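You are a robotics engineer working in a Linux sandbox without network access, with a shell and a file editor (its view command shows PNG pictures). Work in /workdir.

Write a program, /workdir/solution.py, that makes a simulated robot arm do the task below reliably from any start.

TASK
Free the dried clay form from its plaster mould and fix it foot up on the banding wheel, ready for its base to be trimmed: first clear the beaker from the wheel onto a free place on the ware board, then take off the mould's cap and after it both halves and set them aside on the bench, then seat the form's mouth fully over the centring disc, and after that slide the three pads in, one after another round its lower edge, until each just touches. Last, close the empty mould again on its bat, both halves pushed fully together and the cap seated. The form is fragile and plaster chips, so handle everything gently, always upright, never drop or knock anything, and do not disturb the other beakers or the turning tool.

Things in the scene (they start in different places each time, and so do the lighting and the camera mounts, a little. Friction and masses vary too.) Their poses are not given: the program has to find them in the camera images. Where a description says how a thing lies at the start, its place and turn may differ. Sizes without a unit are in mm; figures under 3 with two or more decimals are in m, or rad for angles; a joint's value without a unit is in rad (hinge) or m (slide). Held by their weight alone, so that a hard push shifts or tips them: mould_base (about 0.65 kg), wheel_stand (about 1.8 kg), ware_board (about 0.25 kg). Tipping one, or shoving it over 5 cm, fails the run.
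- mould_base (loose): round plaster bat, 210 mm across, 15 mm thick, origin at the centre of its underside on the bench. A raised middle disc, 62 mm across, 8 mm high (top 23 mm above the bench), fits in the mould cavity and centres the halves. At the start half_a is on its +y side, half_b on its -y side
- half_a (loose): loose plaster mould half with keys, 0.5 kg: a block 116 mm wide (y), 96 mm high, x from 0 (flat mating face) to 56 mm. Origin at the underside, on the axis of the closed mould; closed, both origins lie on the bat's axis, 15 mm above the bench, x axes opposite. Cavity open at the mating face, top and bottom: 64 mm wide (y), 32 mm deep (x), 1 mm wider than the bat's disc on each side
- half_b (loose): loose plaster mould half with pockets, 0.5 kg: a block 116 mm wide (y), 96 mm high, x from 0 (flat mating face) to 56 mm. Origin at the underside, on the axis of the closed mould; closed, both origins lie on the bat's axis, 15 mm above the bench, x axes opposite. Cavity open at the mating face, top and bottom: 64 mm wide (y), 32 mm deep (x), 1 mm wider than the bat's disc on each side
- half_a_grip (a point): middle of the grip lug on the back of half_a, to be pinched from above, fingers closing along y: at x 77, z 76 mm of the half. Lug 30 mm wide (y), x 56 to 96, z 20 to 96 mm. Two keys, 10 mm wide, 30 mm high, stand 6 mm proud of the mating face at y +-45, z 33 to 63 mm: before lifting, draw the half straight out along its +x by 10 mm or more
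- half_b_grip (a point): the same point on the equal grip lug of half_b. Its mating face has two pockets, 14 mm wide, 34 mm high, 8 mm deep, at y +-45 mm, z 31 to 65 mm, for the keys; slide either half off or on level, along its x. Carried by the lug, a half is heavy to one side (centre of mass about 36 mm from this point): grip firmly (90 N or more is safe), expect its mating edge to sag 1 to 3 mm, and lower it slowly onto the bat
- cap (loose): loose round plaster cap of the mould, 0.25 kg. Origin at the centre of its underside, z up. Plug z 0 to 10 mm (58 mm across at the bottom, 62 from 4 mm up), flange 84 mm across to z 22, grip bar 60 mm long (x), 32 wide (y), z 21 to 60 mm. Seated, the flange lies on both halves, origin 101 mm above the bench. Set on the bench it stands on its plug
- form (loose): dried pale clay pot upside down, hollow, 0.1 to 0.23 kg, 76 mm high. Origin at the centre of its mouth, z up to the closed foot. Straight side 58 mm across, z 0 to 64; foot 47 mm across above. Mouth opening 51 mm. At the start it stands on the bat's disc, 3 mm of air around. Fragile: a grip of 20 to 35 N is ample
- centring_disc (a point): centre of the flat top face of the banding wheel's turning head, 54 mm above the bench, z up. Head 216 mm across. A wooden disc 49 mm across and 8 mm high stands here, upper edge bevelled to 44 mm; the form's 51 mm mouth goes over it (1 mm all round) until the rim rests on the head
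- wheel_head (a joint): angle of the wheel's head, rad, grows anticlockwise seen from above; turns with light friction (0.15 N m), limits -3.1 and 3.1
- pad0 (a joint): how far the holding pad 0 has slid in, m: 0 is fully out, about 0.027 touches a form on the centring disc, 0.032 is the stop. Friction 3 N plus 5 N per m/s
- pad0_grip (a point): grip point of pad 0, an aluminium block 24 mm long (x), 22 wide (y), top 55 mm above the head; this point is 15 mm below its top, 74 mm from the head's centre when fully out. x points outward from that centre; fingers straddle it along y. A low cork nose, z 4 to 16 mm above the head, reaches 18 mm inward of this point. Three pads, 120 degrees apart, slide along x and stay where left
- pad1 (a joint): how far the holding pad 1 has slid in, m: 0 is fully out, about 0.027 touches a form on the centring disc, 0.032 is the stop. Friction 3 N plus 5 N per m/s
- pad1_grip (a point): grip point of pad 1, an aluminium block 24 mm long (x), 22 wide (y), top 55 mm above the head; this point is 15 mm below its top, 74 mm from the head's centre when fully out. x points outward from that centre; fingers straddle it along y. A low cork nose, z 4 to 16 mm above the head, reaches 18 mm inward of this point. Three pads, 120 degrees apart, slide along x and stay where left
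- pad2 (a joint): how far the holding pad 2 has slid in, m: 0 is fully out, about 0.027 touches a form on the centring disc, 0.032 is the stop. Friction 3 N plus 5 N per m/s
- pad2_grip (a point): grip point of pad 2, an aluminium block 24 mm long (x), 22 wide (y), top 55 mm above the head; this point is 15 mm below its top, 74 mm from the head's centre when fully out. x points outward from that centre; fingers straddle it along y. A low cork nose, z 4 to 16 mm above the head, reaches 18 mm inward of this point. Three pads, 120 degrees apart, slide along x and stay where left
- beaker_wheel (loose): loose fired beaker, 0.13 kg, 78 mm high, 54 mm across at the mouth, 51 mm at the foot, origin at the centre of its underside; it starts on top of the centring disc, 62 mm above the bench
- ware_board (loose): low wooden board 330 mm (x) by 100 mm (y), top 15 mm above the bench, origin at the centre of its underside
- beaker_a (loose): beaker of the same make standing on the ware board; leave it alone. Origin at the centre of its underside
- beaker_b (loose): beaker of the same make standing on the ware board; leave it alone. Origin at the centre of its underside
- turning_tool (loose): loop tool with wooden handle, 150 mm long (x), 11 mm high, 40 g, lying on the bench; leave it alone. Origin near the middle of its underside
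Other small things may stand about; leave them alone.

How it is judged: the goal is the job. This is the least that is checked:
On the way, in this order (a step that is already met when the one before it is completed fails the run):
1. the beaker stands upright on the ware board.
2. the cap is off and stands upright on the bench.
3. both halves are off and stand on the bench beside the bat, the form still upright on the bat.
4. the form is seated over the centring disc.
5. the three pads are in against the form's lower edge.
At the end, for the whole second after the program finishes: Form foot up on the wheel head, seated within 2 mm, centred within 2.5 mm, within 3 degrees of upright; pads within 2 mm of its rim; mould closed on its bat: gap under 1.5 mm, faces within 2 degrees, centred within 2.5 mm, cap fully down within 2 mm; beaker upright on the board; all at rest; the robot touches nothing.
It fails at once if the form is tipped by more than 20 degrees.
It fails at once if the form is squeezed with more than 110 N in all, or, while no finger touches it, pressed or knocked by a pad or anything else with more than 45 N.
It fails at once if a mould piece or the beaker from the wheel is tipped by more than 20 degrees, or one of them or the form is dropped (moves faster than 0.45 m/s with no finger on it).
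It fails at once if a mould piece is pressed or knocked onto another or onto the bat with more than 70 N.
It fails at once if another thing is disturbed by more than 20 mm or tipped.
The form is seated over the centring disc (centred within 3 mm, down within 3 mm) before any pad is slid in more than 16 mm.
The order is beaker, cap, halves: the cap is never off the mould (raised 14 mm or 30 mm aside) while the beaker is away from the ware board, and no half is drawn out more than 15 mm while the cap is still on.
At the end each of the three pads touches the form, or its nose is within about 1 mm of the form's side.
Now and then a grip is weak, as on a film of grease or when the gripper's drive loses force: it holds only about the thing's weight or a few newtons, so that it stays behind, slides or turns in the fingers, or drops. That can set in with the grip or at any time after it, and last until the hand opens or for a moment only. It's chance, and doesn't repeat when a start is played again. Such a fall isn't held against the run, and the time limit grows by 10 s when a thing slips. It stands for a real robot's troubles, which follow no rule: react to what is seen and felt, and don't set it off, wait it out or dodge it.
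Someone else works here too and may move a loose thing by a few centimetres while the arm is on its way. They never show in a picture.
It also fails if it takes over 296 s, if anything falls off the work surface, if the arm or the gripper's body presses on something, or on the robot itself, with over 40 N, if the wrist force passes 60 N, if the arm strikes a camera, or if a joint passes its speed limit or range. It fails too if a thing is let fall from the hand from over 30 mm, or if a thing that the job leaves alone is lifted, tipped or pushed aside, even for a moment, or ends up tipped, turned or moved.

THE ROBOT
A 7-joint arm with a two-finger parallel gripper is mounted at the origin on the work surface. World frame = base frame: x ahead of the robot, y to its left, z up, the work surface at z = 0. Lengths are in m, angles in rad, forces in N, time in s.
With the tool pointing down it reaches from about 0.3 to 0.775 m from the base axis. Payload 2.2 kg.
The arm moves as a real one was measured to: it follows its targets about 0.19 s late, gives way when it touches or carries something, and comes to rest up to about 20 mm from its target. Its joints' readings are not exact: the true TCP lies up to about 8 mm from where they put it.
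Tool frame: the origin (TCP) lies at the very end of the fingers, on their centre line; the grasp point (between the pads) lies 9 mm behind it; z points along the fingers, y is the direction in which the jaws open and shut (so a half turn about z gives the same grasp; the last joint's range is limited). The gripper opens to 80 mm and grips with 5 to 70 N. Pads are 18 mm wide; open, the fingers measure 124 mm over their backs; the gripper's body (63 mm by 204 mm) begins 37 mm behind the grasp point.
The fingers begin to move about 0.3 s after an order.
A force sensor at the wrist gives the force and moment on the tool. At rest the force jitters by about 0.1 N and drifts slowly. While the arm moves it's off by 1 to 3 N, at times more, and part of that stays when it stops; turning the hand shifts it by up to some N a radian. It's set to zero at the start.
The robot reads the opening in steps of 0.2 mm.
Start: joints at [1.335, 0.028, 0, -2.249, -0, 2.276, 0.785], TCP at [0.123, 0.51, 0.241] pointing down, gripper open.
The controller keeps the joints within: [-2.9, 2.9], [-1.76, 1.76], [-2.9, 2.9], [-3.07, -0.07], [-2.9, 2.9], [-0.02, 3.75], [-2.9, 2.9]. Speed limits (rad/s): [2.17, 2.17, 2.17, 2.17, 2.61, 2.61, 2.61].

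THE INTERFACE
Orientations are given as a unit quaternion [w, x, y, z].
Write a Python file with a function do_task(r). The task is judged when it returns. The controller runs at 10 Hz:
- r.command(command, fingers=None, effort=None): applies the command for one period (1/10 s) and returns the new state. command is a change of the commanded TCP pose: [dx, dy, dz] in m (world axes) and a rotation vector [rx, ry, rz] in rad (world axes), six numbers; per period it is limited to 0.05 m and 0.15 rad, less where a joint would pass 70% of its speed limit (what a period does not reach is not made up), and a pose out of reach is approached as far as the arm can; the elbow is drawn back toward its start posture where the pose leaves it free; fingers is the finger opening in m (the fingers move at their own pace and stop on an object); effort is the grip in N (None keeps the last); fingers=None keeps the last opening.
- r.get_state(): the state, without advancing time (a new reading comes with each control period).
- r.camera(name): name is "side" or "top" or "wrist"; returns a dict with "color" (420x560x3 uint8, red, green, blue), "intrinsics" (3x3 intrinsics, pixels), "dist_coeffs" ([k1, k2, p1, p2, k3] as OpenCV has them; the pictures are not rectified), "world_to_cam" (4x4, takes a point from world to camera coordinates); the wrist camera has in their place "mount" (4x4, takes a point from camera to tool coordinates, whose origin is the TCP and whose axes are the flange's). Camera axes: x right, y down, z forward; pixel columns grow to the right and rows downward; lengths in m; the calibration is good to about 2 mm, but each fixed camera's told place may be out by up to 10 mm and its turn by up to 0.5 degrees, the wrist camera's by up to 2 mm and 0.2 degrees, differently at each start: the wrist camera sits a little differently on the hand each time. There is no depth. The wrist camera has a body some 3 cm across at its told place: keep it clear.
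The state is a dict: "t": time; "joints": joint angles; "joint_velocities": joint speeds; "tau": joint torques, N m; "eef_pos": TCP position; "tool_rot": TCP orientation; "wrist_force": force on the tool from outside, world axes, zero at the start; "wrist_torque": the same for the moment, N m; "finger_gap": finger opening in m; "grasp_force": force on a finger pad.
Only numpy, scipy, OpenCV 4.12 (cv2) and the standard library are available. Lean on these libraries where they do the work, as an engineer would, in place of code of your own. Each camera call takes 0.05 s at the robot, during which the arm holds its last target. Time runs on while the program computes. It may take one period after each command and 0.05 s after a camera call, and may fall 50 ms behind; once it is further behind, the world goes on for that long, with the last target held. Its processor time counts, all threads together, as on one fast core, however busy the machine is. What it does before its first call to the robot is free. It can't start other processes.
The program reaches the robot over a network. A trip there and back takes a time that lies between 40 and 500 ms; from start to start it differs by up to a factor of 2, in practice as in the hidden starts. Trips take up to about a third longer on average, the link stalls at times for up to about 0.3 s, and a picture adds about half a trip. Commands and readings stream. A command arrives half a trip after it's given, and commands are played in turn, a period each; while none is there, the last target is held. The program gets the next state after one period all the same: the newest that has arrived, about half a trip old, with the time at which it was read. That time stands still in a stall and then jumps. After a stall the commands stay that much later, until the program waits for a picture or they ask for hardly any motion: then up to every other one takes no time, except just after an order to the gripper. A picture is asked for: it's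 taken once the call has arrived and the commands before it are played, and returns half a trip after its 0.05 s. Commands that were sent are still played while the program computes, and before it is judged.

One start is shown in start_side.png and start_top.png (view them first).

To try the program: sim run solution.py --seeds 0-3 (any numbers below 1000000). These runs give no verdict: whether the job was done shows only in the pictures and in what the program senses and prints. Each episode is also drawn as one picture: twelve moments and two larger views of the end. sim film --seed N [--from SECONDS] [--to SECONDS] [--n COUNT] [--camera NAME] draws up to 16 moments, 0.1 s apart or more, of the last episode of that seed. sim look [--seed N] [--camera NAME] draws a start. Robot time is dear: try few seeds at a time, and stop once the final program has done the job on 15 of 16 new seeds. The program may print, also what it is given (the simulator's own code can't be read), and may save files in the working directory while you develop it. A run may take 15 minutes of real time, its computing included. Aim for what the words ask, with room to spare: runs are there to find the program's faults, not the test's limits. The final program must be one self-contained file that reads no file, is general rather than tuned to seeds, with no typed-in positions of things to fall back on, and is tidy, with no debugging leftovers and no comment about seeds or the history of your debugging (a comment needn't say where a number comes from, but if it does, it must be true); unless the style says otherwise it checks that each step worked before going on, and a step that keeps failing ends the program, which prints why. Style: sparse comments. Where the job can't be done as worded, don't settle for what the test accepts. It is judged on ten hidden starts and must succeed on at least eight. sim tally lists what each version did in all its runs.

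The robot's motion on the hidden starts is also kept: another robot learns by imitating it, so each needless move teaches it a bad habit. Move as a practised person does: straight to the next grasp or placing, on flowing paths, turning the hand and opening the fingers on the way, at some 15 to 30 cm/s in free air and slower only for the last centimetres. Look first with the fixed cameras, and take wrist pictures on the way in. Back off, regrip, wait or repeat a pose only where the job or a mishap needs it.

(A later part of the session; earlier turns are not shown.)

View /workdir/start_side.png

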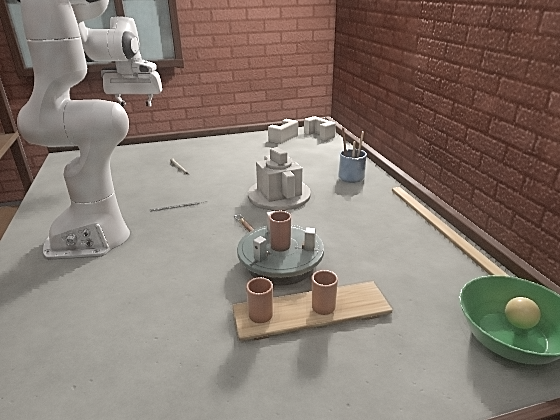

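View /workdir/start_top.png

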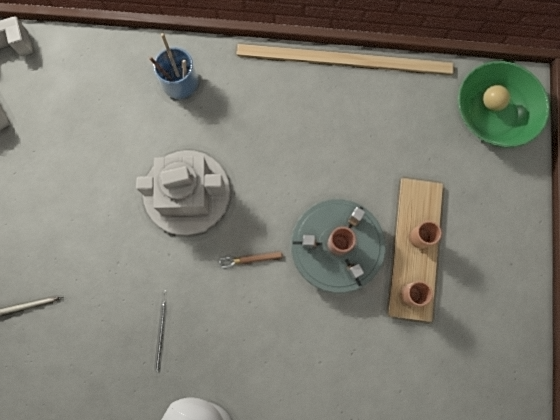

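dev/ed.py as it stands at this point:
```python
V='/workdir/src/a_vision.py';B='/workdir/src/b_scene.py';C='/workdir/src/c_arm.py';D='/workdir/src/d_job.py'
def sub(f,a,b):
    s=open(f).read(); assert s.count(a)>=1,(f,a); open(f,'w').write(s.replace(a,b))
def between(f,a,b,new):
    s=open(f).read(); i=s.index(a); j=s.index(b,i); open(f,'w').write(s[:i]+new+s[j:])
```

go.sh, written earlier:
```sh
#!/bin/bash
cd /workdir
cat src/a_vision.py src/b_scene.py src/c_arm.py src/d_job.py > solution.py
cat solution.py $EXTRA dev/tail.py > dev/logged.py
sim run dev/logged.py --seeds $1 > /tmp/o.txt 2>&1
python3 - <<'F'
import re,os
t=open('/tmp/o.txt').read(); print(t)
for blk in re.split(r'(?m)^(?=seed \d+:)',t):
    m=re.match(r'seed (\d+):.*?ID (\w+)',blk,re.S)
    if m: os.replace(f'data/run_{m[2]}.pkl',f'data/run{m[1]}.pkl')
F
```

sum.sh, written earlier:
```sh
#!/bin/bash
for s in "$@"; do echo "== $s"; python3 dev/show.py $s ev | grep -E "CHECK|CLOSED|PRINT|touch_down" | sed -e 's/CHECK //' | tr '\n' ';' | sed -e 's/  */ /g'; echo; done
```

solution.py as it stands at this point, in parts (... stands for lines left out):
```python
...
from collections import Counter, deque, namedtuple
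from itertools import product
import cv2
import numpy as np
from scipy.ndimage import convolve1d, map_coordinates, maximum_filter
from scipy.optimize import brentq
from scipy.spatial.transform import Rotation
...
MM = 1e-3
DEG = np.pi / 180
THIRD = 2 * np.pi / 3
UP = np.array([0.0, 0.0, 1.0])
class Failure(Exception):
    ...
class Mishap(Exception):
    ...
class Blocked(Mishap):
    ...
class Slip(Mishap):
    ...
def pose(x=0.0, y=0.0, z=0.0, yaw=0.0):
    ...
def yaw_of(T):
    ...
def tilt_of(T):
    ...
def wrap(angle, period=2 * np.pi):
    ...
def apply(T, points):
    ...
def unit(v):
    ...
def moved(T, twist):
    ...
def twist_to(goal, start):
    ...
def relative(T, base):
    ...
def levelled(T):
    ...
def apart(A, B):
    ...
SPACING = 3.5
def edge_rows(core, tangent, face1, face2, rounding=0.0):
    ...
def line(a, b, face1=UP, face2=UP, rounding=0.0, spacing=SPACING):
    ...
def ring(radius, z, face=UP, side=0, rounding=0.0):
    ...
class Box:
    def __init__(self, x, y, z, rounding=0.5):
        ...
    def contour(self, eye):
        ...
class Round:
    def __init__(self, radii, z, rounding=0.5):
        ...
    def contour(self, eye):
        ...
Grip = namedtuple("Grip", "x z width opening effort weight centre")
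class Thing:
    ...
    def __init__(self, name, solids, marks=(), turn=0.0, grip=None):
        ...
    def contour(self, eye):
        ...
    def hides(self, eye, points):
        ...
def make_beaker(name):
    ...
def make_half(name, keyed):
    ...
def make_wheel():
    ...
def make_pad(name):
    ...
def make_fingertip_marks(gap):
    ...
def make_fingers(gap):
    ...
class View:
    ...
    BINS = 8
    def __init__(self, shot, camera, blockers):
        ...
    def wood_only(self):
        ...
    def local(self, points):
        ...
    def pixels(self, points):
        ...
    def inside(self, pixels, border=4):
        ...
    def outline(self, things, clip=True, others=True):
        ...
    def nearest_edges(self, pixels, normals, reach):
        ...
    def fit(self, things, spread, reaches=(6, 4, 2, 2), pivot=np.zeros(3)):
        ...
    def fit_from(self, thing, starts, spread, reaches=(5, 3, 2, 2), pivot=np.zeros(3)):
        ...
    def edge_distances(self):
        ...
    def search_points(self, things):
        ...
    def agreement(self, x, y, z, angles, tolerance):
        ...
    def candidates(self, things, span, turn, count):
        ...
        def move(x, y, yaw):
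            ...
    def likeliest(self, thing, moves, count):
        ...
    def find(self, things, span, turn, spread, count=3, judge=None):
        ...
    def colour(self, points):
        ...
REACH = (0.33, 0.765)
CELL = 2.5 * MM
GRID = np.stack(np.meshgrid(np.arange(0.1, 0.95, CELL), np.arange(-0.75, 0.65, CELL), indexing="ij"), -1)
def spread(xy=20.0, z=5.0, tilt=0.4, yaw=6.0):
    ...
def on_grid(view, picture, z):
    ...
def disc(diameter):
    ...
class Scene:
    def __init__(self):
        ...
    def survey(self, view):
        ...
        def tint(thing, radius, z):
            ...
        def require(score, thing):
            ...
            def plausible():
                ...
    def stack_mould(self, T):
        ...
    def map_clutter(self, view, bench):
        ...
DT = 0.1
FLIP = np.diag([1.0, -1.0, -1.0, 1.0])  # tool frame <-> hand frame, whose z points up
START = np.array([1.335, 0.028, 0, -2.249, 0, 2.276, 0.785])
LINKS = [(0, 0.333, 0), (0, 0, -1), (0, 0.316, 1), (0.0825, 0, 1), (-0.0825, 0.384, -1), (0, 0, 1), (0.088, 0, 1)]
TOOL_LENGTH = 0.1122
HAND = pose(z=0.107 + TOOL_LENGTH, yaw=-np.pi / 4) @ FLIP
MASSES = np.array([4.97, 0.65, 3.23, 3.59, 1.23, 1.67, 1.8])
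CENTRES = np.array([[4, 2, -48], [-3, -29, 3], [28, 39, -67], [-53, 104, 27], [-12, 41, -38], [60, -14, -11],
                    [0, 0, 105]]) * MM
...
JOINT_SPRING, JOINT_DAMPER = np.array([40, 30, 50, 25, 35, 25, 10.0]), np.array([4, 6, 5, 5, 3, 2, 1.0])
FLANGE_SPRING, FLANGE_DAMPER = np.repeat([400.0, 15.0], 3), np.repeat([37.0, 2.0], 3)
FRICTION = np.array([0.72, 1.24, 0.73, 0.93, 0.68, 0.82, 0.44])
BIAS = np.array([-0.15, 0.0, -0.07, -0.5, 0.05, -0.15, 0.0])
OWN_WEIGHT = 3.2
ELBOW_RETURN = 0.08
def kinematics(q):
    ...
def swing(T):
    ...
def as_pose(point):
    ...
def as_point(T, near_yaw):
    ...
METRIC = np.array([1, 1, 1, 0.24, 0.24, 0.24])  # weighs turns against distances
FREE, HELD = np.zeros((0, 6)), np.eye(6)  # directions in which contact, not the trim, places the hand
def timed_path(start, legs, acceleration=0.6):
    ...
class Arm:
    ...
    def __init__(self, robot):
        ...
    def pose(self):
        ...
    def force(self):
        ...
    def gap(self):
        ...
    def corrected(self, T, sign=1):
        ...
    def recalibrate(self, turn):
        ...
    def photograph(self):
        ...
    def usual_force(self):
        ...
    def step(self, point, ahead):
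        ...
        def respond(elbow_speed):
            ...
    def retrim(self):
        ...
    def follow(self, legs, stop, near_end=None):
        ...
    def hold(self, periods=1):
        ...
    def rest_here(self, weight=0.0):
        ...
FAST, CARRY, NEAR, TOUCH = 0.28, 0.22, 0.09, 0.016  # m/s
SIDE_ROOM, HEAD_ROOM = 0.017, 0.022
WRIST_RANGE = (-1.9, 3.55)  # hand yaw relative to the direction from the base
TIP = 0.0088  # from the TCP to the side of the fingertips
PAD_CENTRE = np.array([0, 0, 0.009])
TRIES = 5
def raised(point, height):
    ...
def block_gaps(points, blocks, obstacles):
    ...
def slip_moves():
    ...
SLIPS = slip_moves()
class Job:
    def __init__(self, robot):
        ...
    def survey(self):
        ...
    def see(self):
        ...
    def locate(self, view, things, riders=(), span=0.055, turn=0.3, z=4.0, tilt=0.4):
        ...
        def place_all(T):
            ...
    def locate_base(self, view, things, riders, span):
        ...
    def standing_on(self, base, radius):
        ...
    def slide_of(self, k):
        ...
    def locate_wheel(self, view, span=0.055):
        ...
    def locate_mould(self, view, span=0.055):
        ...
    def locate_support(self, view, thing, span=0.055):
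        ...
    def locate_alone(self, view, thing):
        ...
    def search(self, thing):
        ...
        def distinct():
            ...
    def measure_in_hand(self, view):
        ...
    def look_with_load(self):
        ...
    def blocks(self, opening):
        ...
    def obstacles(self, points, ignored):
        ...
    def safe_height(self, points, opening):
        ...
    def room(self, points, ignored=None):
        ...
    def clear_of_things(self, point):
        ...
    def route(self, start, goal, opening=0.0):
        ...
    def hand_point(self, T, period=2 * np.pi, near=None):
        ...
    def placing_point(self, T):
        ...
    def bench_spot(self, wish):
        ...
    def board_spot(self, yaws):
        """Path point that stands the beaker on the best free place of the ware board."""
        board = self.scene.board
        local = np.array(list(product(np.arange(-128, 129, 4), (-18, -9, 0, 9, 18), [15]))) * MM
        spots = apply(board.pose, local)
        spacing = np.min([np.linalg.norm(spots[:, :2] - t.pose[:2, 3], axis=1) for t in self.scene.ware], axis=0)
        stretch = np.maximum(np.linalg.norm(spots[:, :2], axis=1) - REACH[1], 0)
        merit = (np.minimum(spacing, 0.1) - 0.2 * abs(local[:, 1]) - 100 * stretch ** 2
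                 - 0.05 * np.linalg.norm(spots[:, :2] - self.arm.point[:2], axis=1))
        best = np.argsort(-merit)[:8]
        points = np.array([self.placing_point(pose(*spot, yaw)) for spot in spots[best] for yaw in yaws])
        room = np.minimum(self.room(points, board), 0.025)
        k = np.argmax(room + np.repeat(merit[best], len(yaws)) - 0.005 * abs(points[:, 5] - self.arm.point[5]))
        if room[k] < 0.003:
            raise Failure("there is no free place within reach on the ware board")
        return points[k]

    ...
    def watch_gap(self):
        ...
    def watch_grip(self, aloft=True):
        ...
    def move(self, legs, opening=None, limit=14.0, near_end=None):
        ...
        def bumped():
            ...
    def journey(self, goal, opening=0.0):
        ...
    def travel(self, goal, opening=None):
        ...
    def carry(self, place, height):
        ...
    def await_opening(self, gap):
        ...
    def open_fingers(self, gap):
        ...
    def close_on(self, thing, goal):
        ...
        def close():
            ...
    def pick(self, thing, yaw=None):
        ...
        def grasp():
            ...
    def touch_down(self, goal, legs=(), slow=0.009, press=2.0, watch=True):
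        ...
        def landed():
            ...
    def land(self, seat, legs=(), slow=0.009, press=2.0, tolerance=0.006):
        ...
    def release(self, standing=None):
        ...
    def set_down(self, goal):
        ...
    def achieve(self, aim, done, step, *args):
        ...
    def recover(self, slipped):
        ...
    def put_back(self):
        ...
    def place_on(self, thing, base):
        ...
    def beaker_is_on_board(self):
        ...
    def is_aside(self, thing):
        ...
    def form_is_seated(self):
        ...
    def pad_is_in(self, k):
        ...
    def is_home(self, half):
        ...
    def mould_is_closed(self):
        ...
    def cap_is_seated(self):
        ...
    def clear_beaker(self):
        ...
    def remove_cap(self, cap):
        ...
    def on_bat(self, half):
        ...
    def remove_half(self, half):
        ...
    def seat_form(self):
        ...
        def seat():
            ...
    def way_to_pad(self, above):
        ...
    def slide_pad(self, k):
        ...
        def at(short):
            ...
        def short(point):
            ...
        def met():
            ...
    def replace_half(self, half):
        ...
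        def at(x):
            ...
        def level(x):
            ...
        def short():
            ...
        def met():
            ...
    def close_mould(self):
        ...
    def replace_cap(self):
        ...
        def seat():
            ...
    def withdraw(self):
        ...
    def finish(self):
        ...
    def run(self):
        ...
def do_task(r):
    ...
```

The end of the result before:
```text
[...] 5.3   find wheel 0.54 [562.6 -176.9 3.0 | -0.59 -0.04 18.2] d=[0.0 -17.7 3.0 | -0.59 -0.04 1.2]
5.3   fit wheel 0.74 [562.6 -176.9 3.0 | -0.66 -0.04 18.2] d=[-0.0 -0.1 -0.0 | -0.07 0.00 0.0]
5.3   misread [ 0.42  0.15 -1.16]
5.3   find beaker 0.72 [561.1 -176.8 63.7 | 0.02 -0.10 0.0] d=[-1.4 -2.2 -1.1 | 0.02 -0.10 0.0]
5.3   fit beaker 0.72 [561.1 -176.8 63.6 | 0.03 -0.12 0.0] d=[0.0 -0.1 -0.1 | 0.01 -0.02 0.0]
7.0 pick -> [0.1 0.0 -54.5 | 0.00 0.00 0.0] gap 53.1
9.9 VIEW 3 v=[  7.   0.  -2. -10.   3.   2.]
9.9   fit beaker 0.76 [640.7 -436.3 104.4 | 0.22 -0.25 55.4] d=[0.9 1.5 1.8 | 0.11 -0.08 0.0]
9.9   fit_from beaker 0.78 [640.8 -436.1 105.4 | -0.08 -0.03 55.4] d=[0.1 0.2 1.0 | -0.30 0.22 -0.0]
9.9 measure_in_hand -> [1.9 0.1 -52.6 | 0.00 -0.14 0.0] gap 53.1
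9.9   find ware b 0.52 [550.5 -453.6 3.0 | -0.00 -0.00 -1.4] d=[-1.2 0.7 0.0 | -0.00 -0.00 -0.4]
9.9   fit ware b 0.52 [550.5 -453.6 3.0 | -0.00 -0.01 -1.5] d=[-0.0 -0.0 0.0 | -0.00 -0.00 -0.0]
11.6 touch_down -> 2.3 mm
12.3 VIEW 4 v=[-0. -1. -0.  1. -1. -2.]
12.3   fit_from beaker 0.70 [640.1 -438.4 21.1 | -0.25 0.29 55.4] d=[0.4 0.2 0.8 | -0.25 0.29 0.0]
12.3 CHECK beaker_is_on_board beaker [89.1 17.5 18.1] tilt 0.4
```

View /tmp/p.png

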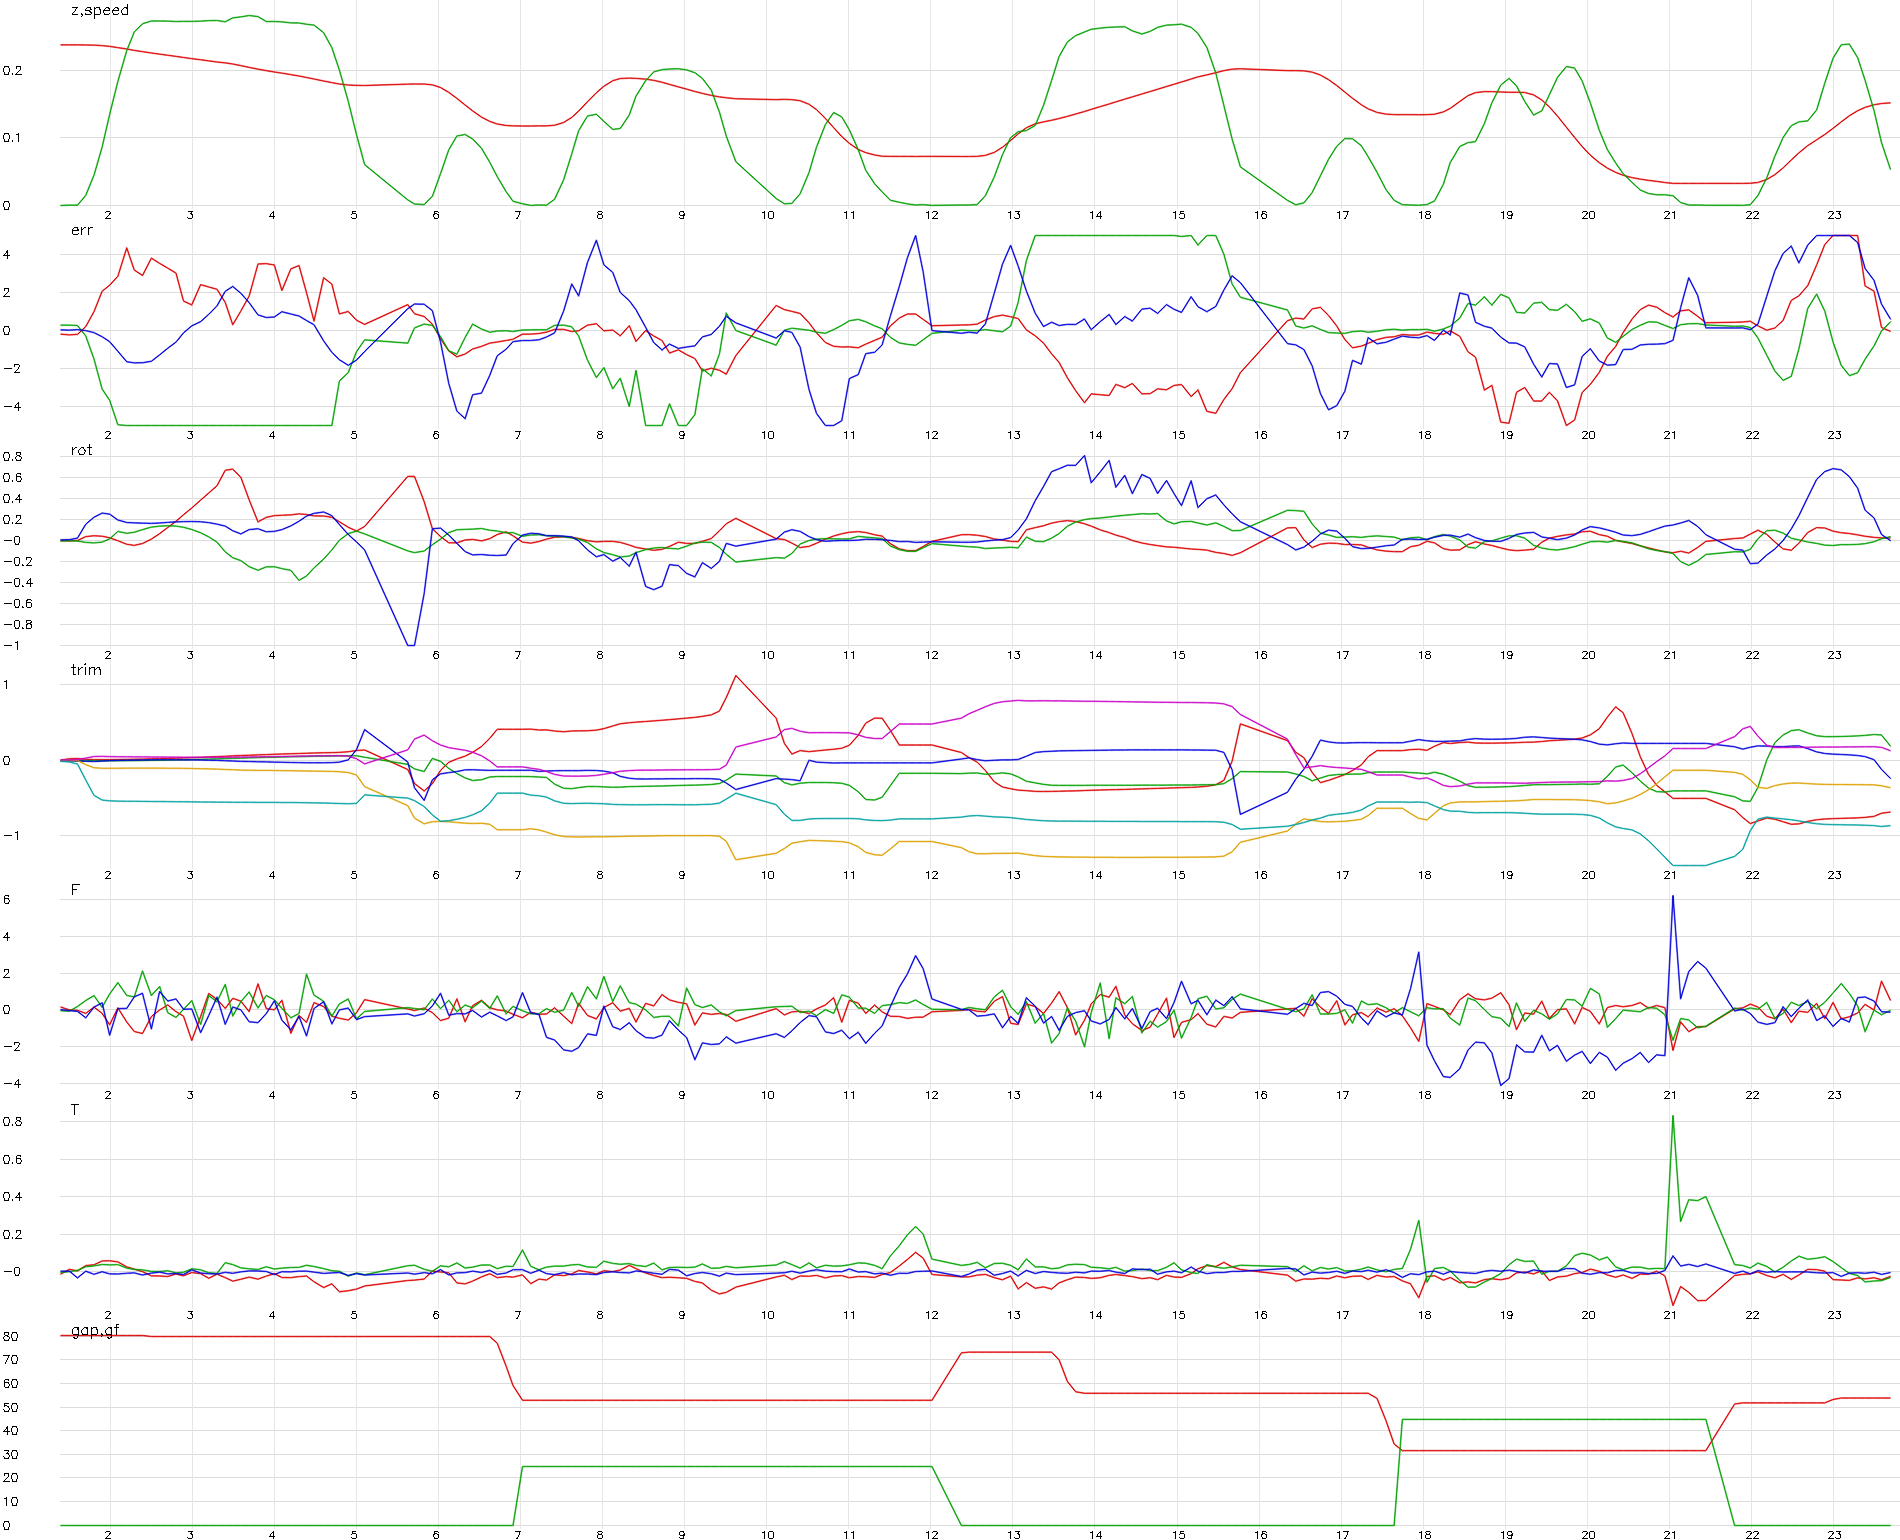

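```bash
cd /workdir && python3 dev/show.py 6 ev 0 13 | grep -E "ware|beaker"; python3 - <<'E'
import sys; sys.path.insert(0,'dev')
from ed import *
sub(D,"np.minimum(spacing, 0.1) - 0.2 * abs(local[:, 1])","np.minimum(spacing, 0.09) - 0.4 * abs(local[:, 1])")
sub(D,"np.arange(-128, 129, 4)","np.arange(-124, 125, 4)")
E
cat > dev/inj_move.py <<'E'


_g = np.random.default_rng(1)
def _shift(things, yaw):
    a = _g.uniform(0, 6.28); T = things[0].pose
    S = moved(T, [.035 * np.cos(a), .035 * np.sin(a), 0, 0, 0, yaw]) @ np.linalg.inv(T)
    for t in things: t.pose = S @ t.pose
    print('INJECT shift', things[0].name, np.round(things[0].pose[:2, 3] - T[:2, 3], 3))
_pk, _cy, _seen = Job.pick, Job.carry, set()
def _pick(j, t, yaw=None):
    s = j.scene; key = (t.name, j.is_aside(t))
    if key not in _seen and j.held is None:
        _seen.add(key)
        if t is s.beaker: _shift([s.wheel, *j.standing_on(s.wheel, .04)], .1)
        elif key[1]: _shift([t], _g.choice([-.3, .3]))
        elif t in (s.cap, s.form): _shift([s.bat, *j.standing_on(s.bat, .012)], .1)
    _pk(j, t, yaw)
def _carry(j, place, h):
    s = j.scene; key = ('c', j.held.name)
    if key not in _seen:
        _seen.add(key)
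        g = [s.board, *s.ware] if j.held is s.beaker else [s.wheel, *s.pads] if j.held is s.form else [s.bat, *j.standing_on(s.bat, .012)]
        b = g[0].pose; _shift(g, 0); place = place + np.r_[(g[0].pose - b)[:3, 3], 0, 0, 0]
    return _cy(j, place, h)
Job.pick, Job.carry = _pick, _carry
E
cat > dev/inj_drop.py <<'E'


_wg, _done = Job.watch_gap, {}
def _gap(j):
    t = j.held; a = j.arm; key = (t.name, j.scene.form.pose[2, 3] > .045 and t is not j.scene.form)
    far = apart(a.pose @ j.in_hand, j.stood_at); up = (a.pose @ j.in_hand)[2, 3] - j.bench
    when = {('beaker', False): far > .07, ('cap', False): far > .12 and up < .03, ('half a', False): far > .06, ('half b', False): far > .005,
            ('form', False): far > .1, ('half b', True): far > .05, ('cap', True): far > .1}.get(key, False)
    if when and key not in _done:
        _done[key] = a.state['t']; print('INJECT', key)
        if key == ('cap', False): a.fingers = .05; _done['open'] = a.state['t']
        else: a.effort = 5
    if 'open' in _done and a.state['t'] > _done['open'] + .5:
        del _done['open']; raise Slip('injected drop')
    _wg(j)
Job.watch_gap = _gap
_rv = Job.recover
def _rec(j, s):
    if j.held and j.arm.fingers: j.held.pose = j.arm.pose @ j.in_hand; w = j.held.grip; j.held.grip = w._replace(width=.07); t = j.held
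    else: t = None
    try: _rv(j, s)
    finally:
        if t: t.grip = w
Job.recover = _rec
E
EXTRA=dev/inj_move.py dev/go.sh 7 | grep -v drawn; EXTRA=dev/inj_drop.py dev/go.sh 8 | grep -v drawn; dev/sum.sh 7 8
```

```text
0.0   find head+beaker 0.62 [495.8 -266.1 -0.0 | 0.00 -0.00 0.0] d=[-51.7 -266.1 -0.0 | 0.00 -0.00 0.0]
0.0   find ware b 0.68 [427.2 -450.7 0.0 | -0.00 -0.00 0.7] d=[-0.3 -0.7 0.0 | -0.00 -0.00 0.7]
0.0   find beaker 0.54 [325.3 -453.1 15.0 | -0.00 -0.00 0.7] d=[-101.9 -2.4 0.0 | 0.00 0.00 -0.0]
0.0   find beaker 0.46 [460.9 -443.4 15.0 | -0.00 -0.00 0.7] d=[33.8 7.3 -0.0 | 0.00 0.00 -0.0]
5.7   find beaker 0.67 [493.5 -270.2 63.5 | 0.15 -0.05 0.0] d=[-1.7 0.2 -0.4 | 0.15 -0.05 0.0]
5.7   fit beaker 0.67 [493.5 -270.2 63.4 | 0.18 -0.06 0.0] d=[-0.0 -0.0 -0.1 | 0.03 -0.01 0.0]
10.2   fit beaker 0.70 [555.8 -472.8 103.5 | -0.05 -0.22 35.3] d=[1.1 1.0 2.2 | 0.00 0.01 0.0]
10.2   fit_from beaker 0.73 [556.2 -472.7 104.9 | -0.30 0.14 35.3] d=[0.4 0.1 1.4 | -0.25 0.36 -0.0]
10.2   find ware b 0.63 [424.3 -455.8 1.9 | -0.00 -0.00 0.6] d=[-1.8 1.0 0.0 | -0.00 -0.00 -0.1]
10.2   fit ware b 0.64 [424.3 -455.8 1.9 | -0.00 -0.00 0.6] d=[-0.0 0.0 0.0 | -0.00 -0.00 0.0]
12.6   fit_from beaker 0.63 [552.5 -473.4 19.6 | -0.05 0.28 35.3] d=[0.3 -1.1 -0.6 | -0.05 0.28 0.0]
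12.6 CHECK beaker_is_on_board beaker [128.  -18.9  17.8] tilt 0.3
seed 7: ran (84.48 s, 3.12 s of it while the program computed)
  peaks (forces smoothed over 0.04 s; joint_speed as a share of its limit): {'wrist_N': 6.6, 'joint_speed': 0.49}
  printed:
    0.0 INJECT shift wheel [-0.035 -0.003]
    8.2 INJECT shift ware board [ 0.033 -0.011]
    13.5 INJECT shift bat [0.022 0.028]
    39.5 INJECT shift bat [ 0.033 -0.011]
    45.0 INJECT shift wheel [-0.013  0.032]
    65.7 pad 2 is not felt against the form
    70.1 pad 2 is not felt against the form
    74.4 pad 2 is not felt against the form
    78.7 pad 2 is not felt against the form
    83.1 pad 2 is not felt against the form
    83.1 Stopped: after 5 tries it is still not so that pad 2 touches the form (pad 2 is not felt against the form)
    job time 83.1
    ID 02ff15
1 run

seed 8: ran (41.34 s, 5.12 s of it while the program computed)
  peaks (forces smoothed over 0.04 s; joint_speed as a share of its limit): {'wrist_N': 12.59, 'joint_speed': 0.38}
  printed:
    8.4 INJECT ('beaker', np.False_)
    8.9 the grip on the beaker has gone weak
    19.2 INJECT ('cap', np.False_)
    20.0 the grip on the cap has gone weak
    26.2 injected drop
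    33.0 INJECT ('half a', np.False_)
    33.5 the grip on the half a has gone weak
    34.9 the half a is not seen where it should be
    36.7 the half a is nowhere to be seen standing upright
    38.0 the half a is nowhere to be seen standing upright
    39.1 the half a is nowhere to be seen standing upright
    39.1 Stopped: after 5 tries it is still not so that half a stands on the bench (the half a is nowhere to be seen standing upright)
    job time 39.1
    ID 4ed7ab
1 run

== 7
0.0 is_aside beaker [-461.1 -13.7 62. ] tilt 0.0;0.0 PRINT INJECT shift wheel [-0.035 -0.003];8.2 PRINT INJECT shift ware board [ 0.033 -0.011];12.6 touch_down -> 4.3 mm;13.5 beaker_is_on_board beaker [125.2 7.1 19.7] tilt 0.5;13.5 is_aside cap [ -0.7 2.1 101. ] tilt 0.0;13.5 PRINT INJECT shift bat [0.022 0.028];23.7 touch_down -> -2.2 mm;24.3 is_aside cap [104.2 148.4 -0.9] tilt 0.2;24.3 is_aside half a [ 0.4 0.9 15. ] tilt 0.0;30.8 touch_down -> 0.3 mm;31.5 is_aside half a [137.8 2.6 1.7] tilt 0.2;31.5 is_aside half b [-0.4 -0.1 15. ] tilt 0.6;38.9 touch_down -> 0.4 mm;39.5 is_aside half b [-229.8 -15.5 0.4] tilt 0.5;39.5 is_aside form [ 0.6 0.3 23. ] tilt 0.3;39.5 PRINT INJECT shift bat [ 0.033 -0.011];45.0 PRINT INJECT shift wheel [-0.013 0.032];52.2 touch_down -> 1.6 mm;52.8 form_is_seated form [ 0.2 0.1 55.4] tilt 0.4;56.5 pad 1 from 3.0: short -1.6 lat 1.3 z 1.7;60.7 pad 0 from 1.4: short 1.0 lat 1.4 z -0.5;65.7 pad 2 from 1.7: short -9.1 lat -1.4 z -0.8;65.7 PRINT pad 2 is not felt against the form;70.1 pad 2 from 1.7: short 4.7 lat 0.9 z -1.7;70.1 PRINT pad 2 is not felt against the form;74.4 pad 2 from -0.2: short 6.8 lat 0.6 z -1.7;74.4 PRINT pad 2 is not felt against the form;78.7 pad 2 from -0.6: short 6.7 lat 0.6 z -1.7;78.7 PRINT pad 2 is not felt against the form;83.1 pad 2 from -0.7: short 6.3 lat 0.7 z -1.5;83.1 PRINT pad 2 is not felt against the form;83.1 PRINT Stopped: after 5 tries it is still not so that pad 2 touches the form (pad 2 is not felt against the form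);
== 8
8.4 PRINT INJECT ('beaker', np.False_);8.9 PRINT the grip on the beaker has gone weak;11.0 touch_down -> 1.2 mm;11.8 beaker_is_on_board beaker [ 9. -0.4 16.6] tilt 0.1;11.8 beaker_is_on_board beaker [ 9. -0.4 16.6] tilt 0.1;19.2 PRINT INJECT ('cap', np.False_);20.0 PRINT the grip on the cap has gone weak;20.3 is_aside cap [1000. 1000. 1000.] tilt 2.1;26.2 PRINT injected drop;27.4 touch_down -> 0.5 mm;27.9 is_aside cap [108. 142.2 -1. ] tilt 0.3;27.9 is_aside cap [108. 142.2 -1. ] tilt 0.3;33.0 PRINT INJECT ('half a', np.False_);33.5 PRINT the grip on the half a has gone weak;34.3 touch_down -> 28.6 mm;34.9 PRINT the half a is not seen where it should be;34.9 is_aside half a [1000. 1000. 1000.] tilt 0.1;36.7 PRINT the half a is nowhere to be seen standing upright;36.7 is_aside half a [1000. 1000. 1000.] tilt 0.1;38.0 PRINT the half a is nowhere to be seen standing upright;38.0 is_aside half a [1000. 1000. 1000.] tilt 0.1;39.1 PRINT the half a is nowhere to be seen standing upright;39.1 PRINT Stopped: after 5 tries it is still not so that half a stands on the bench (the half a is nowhere to be seen standing upright);
```

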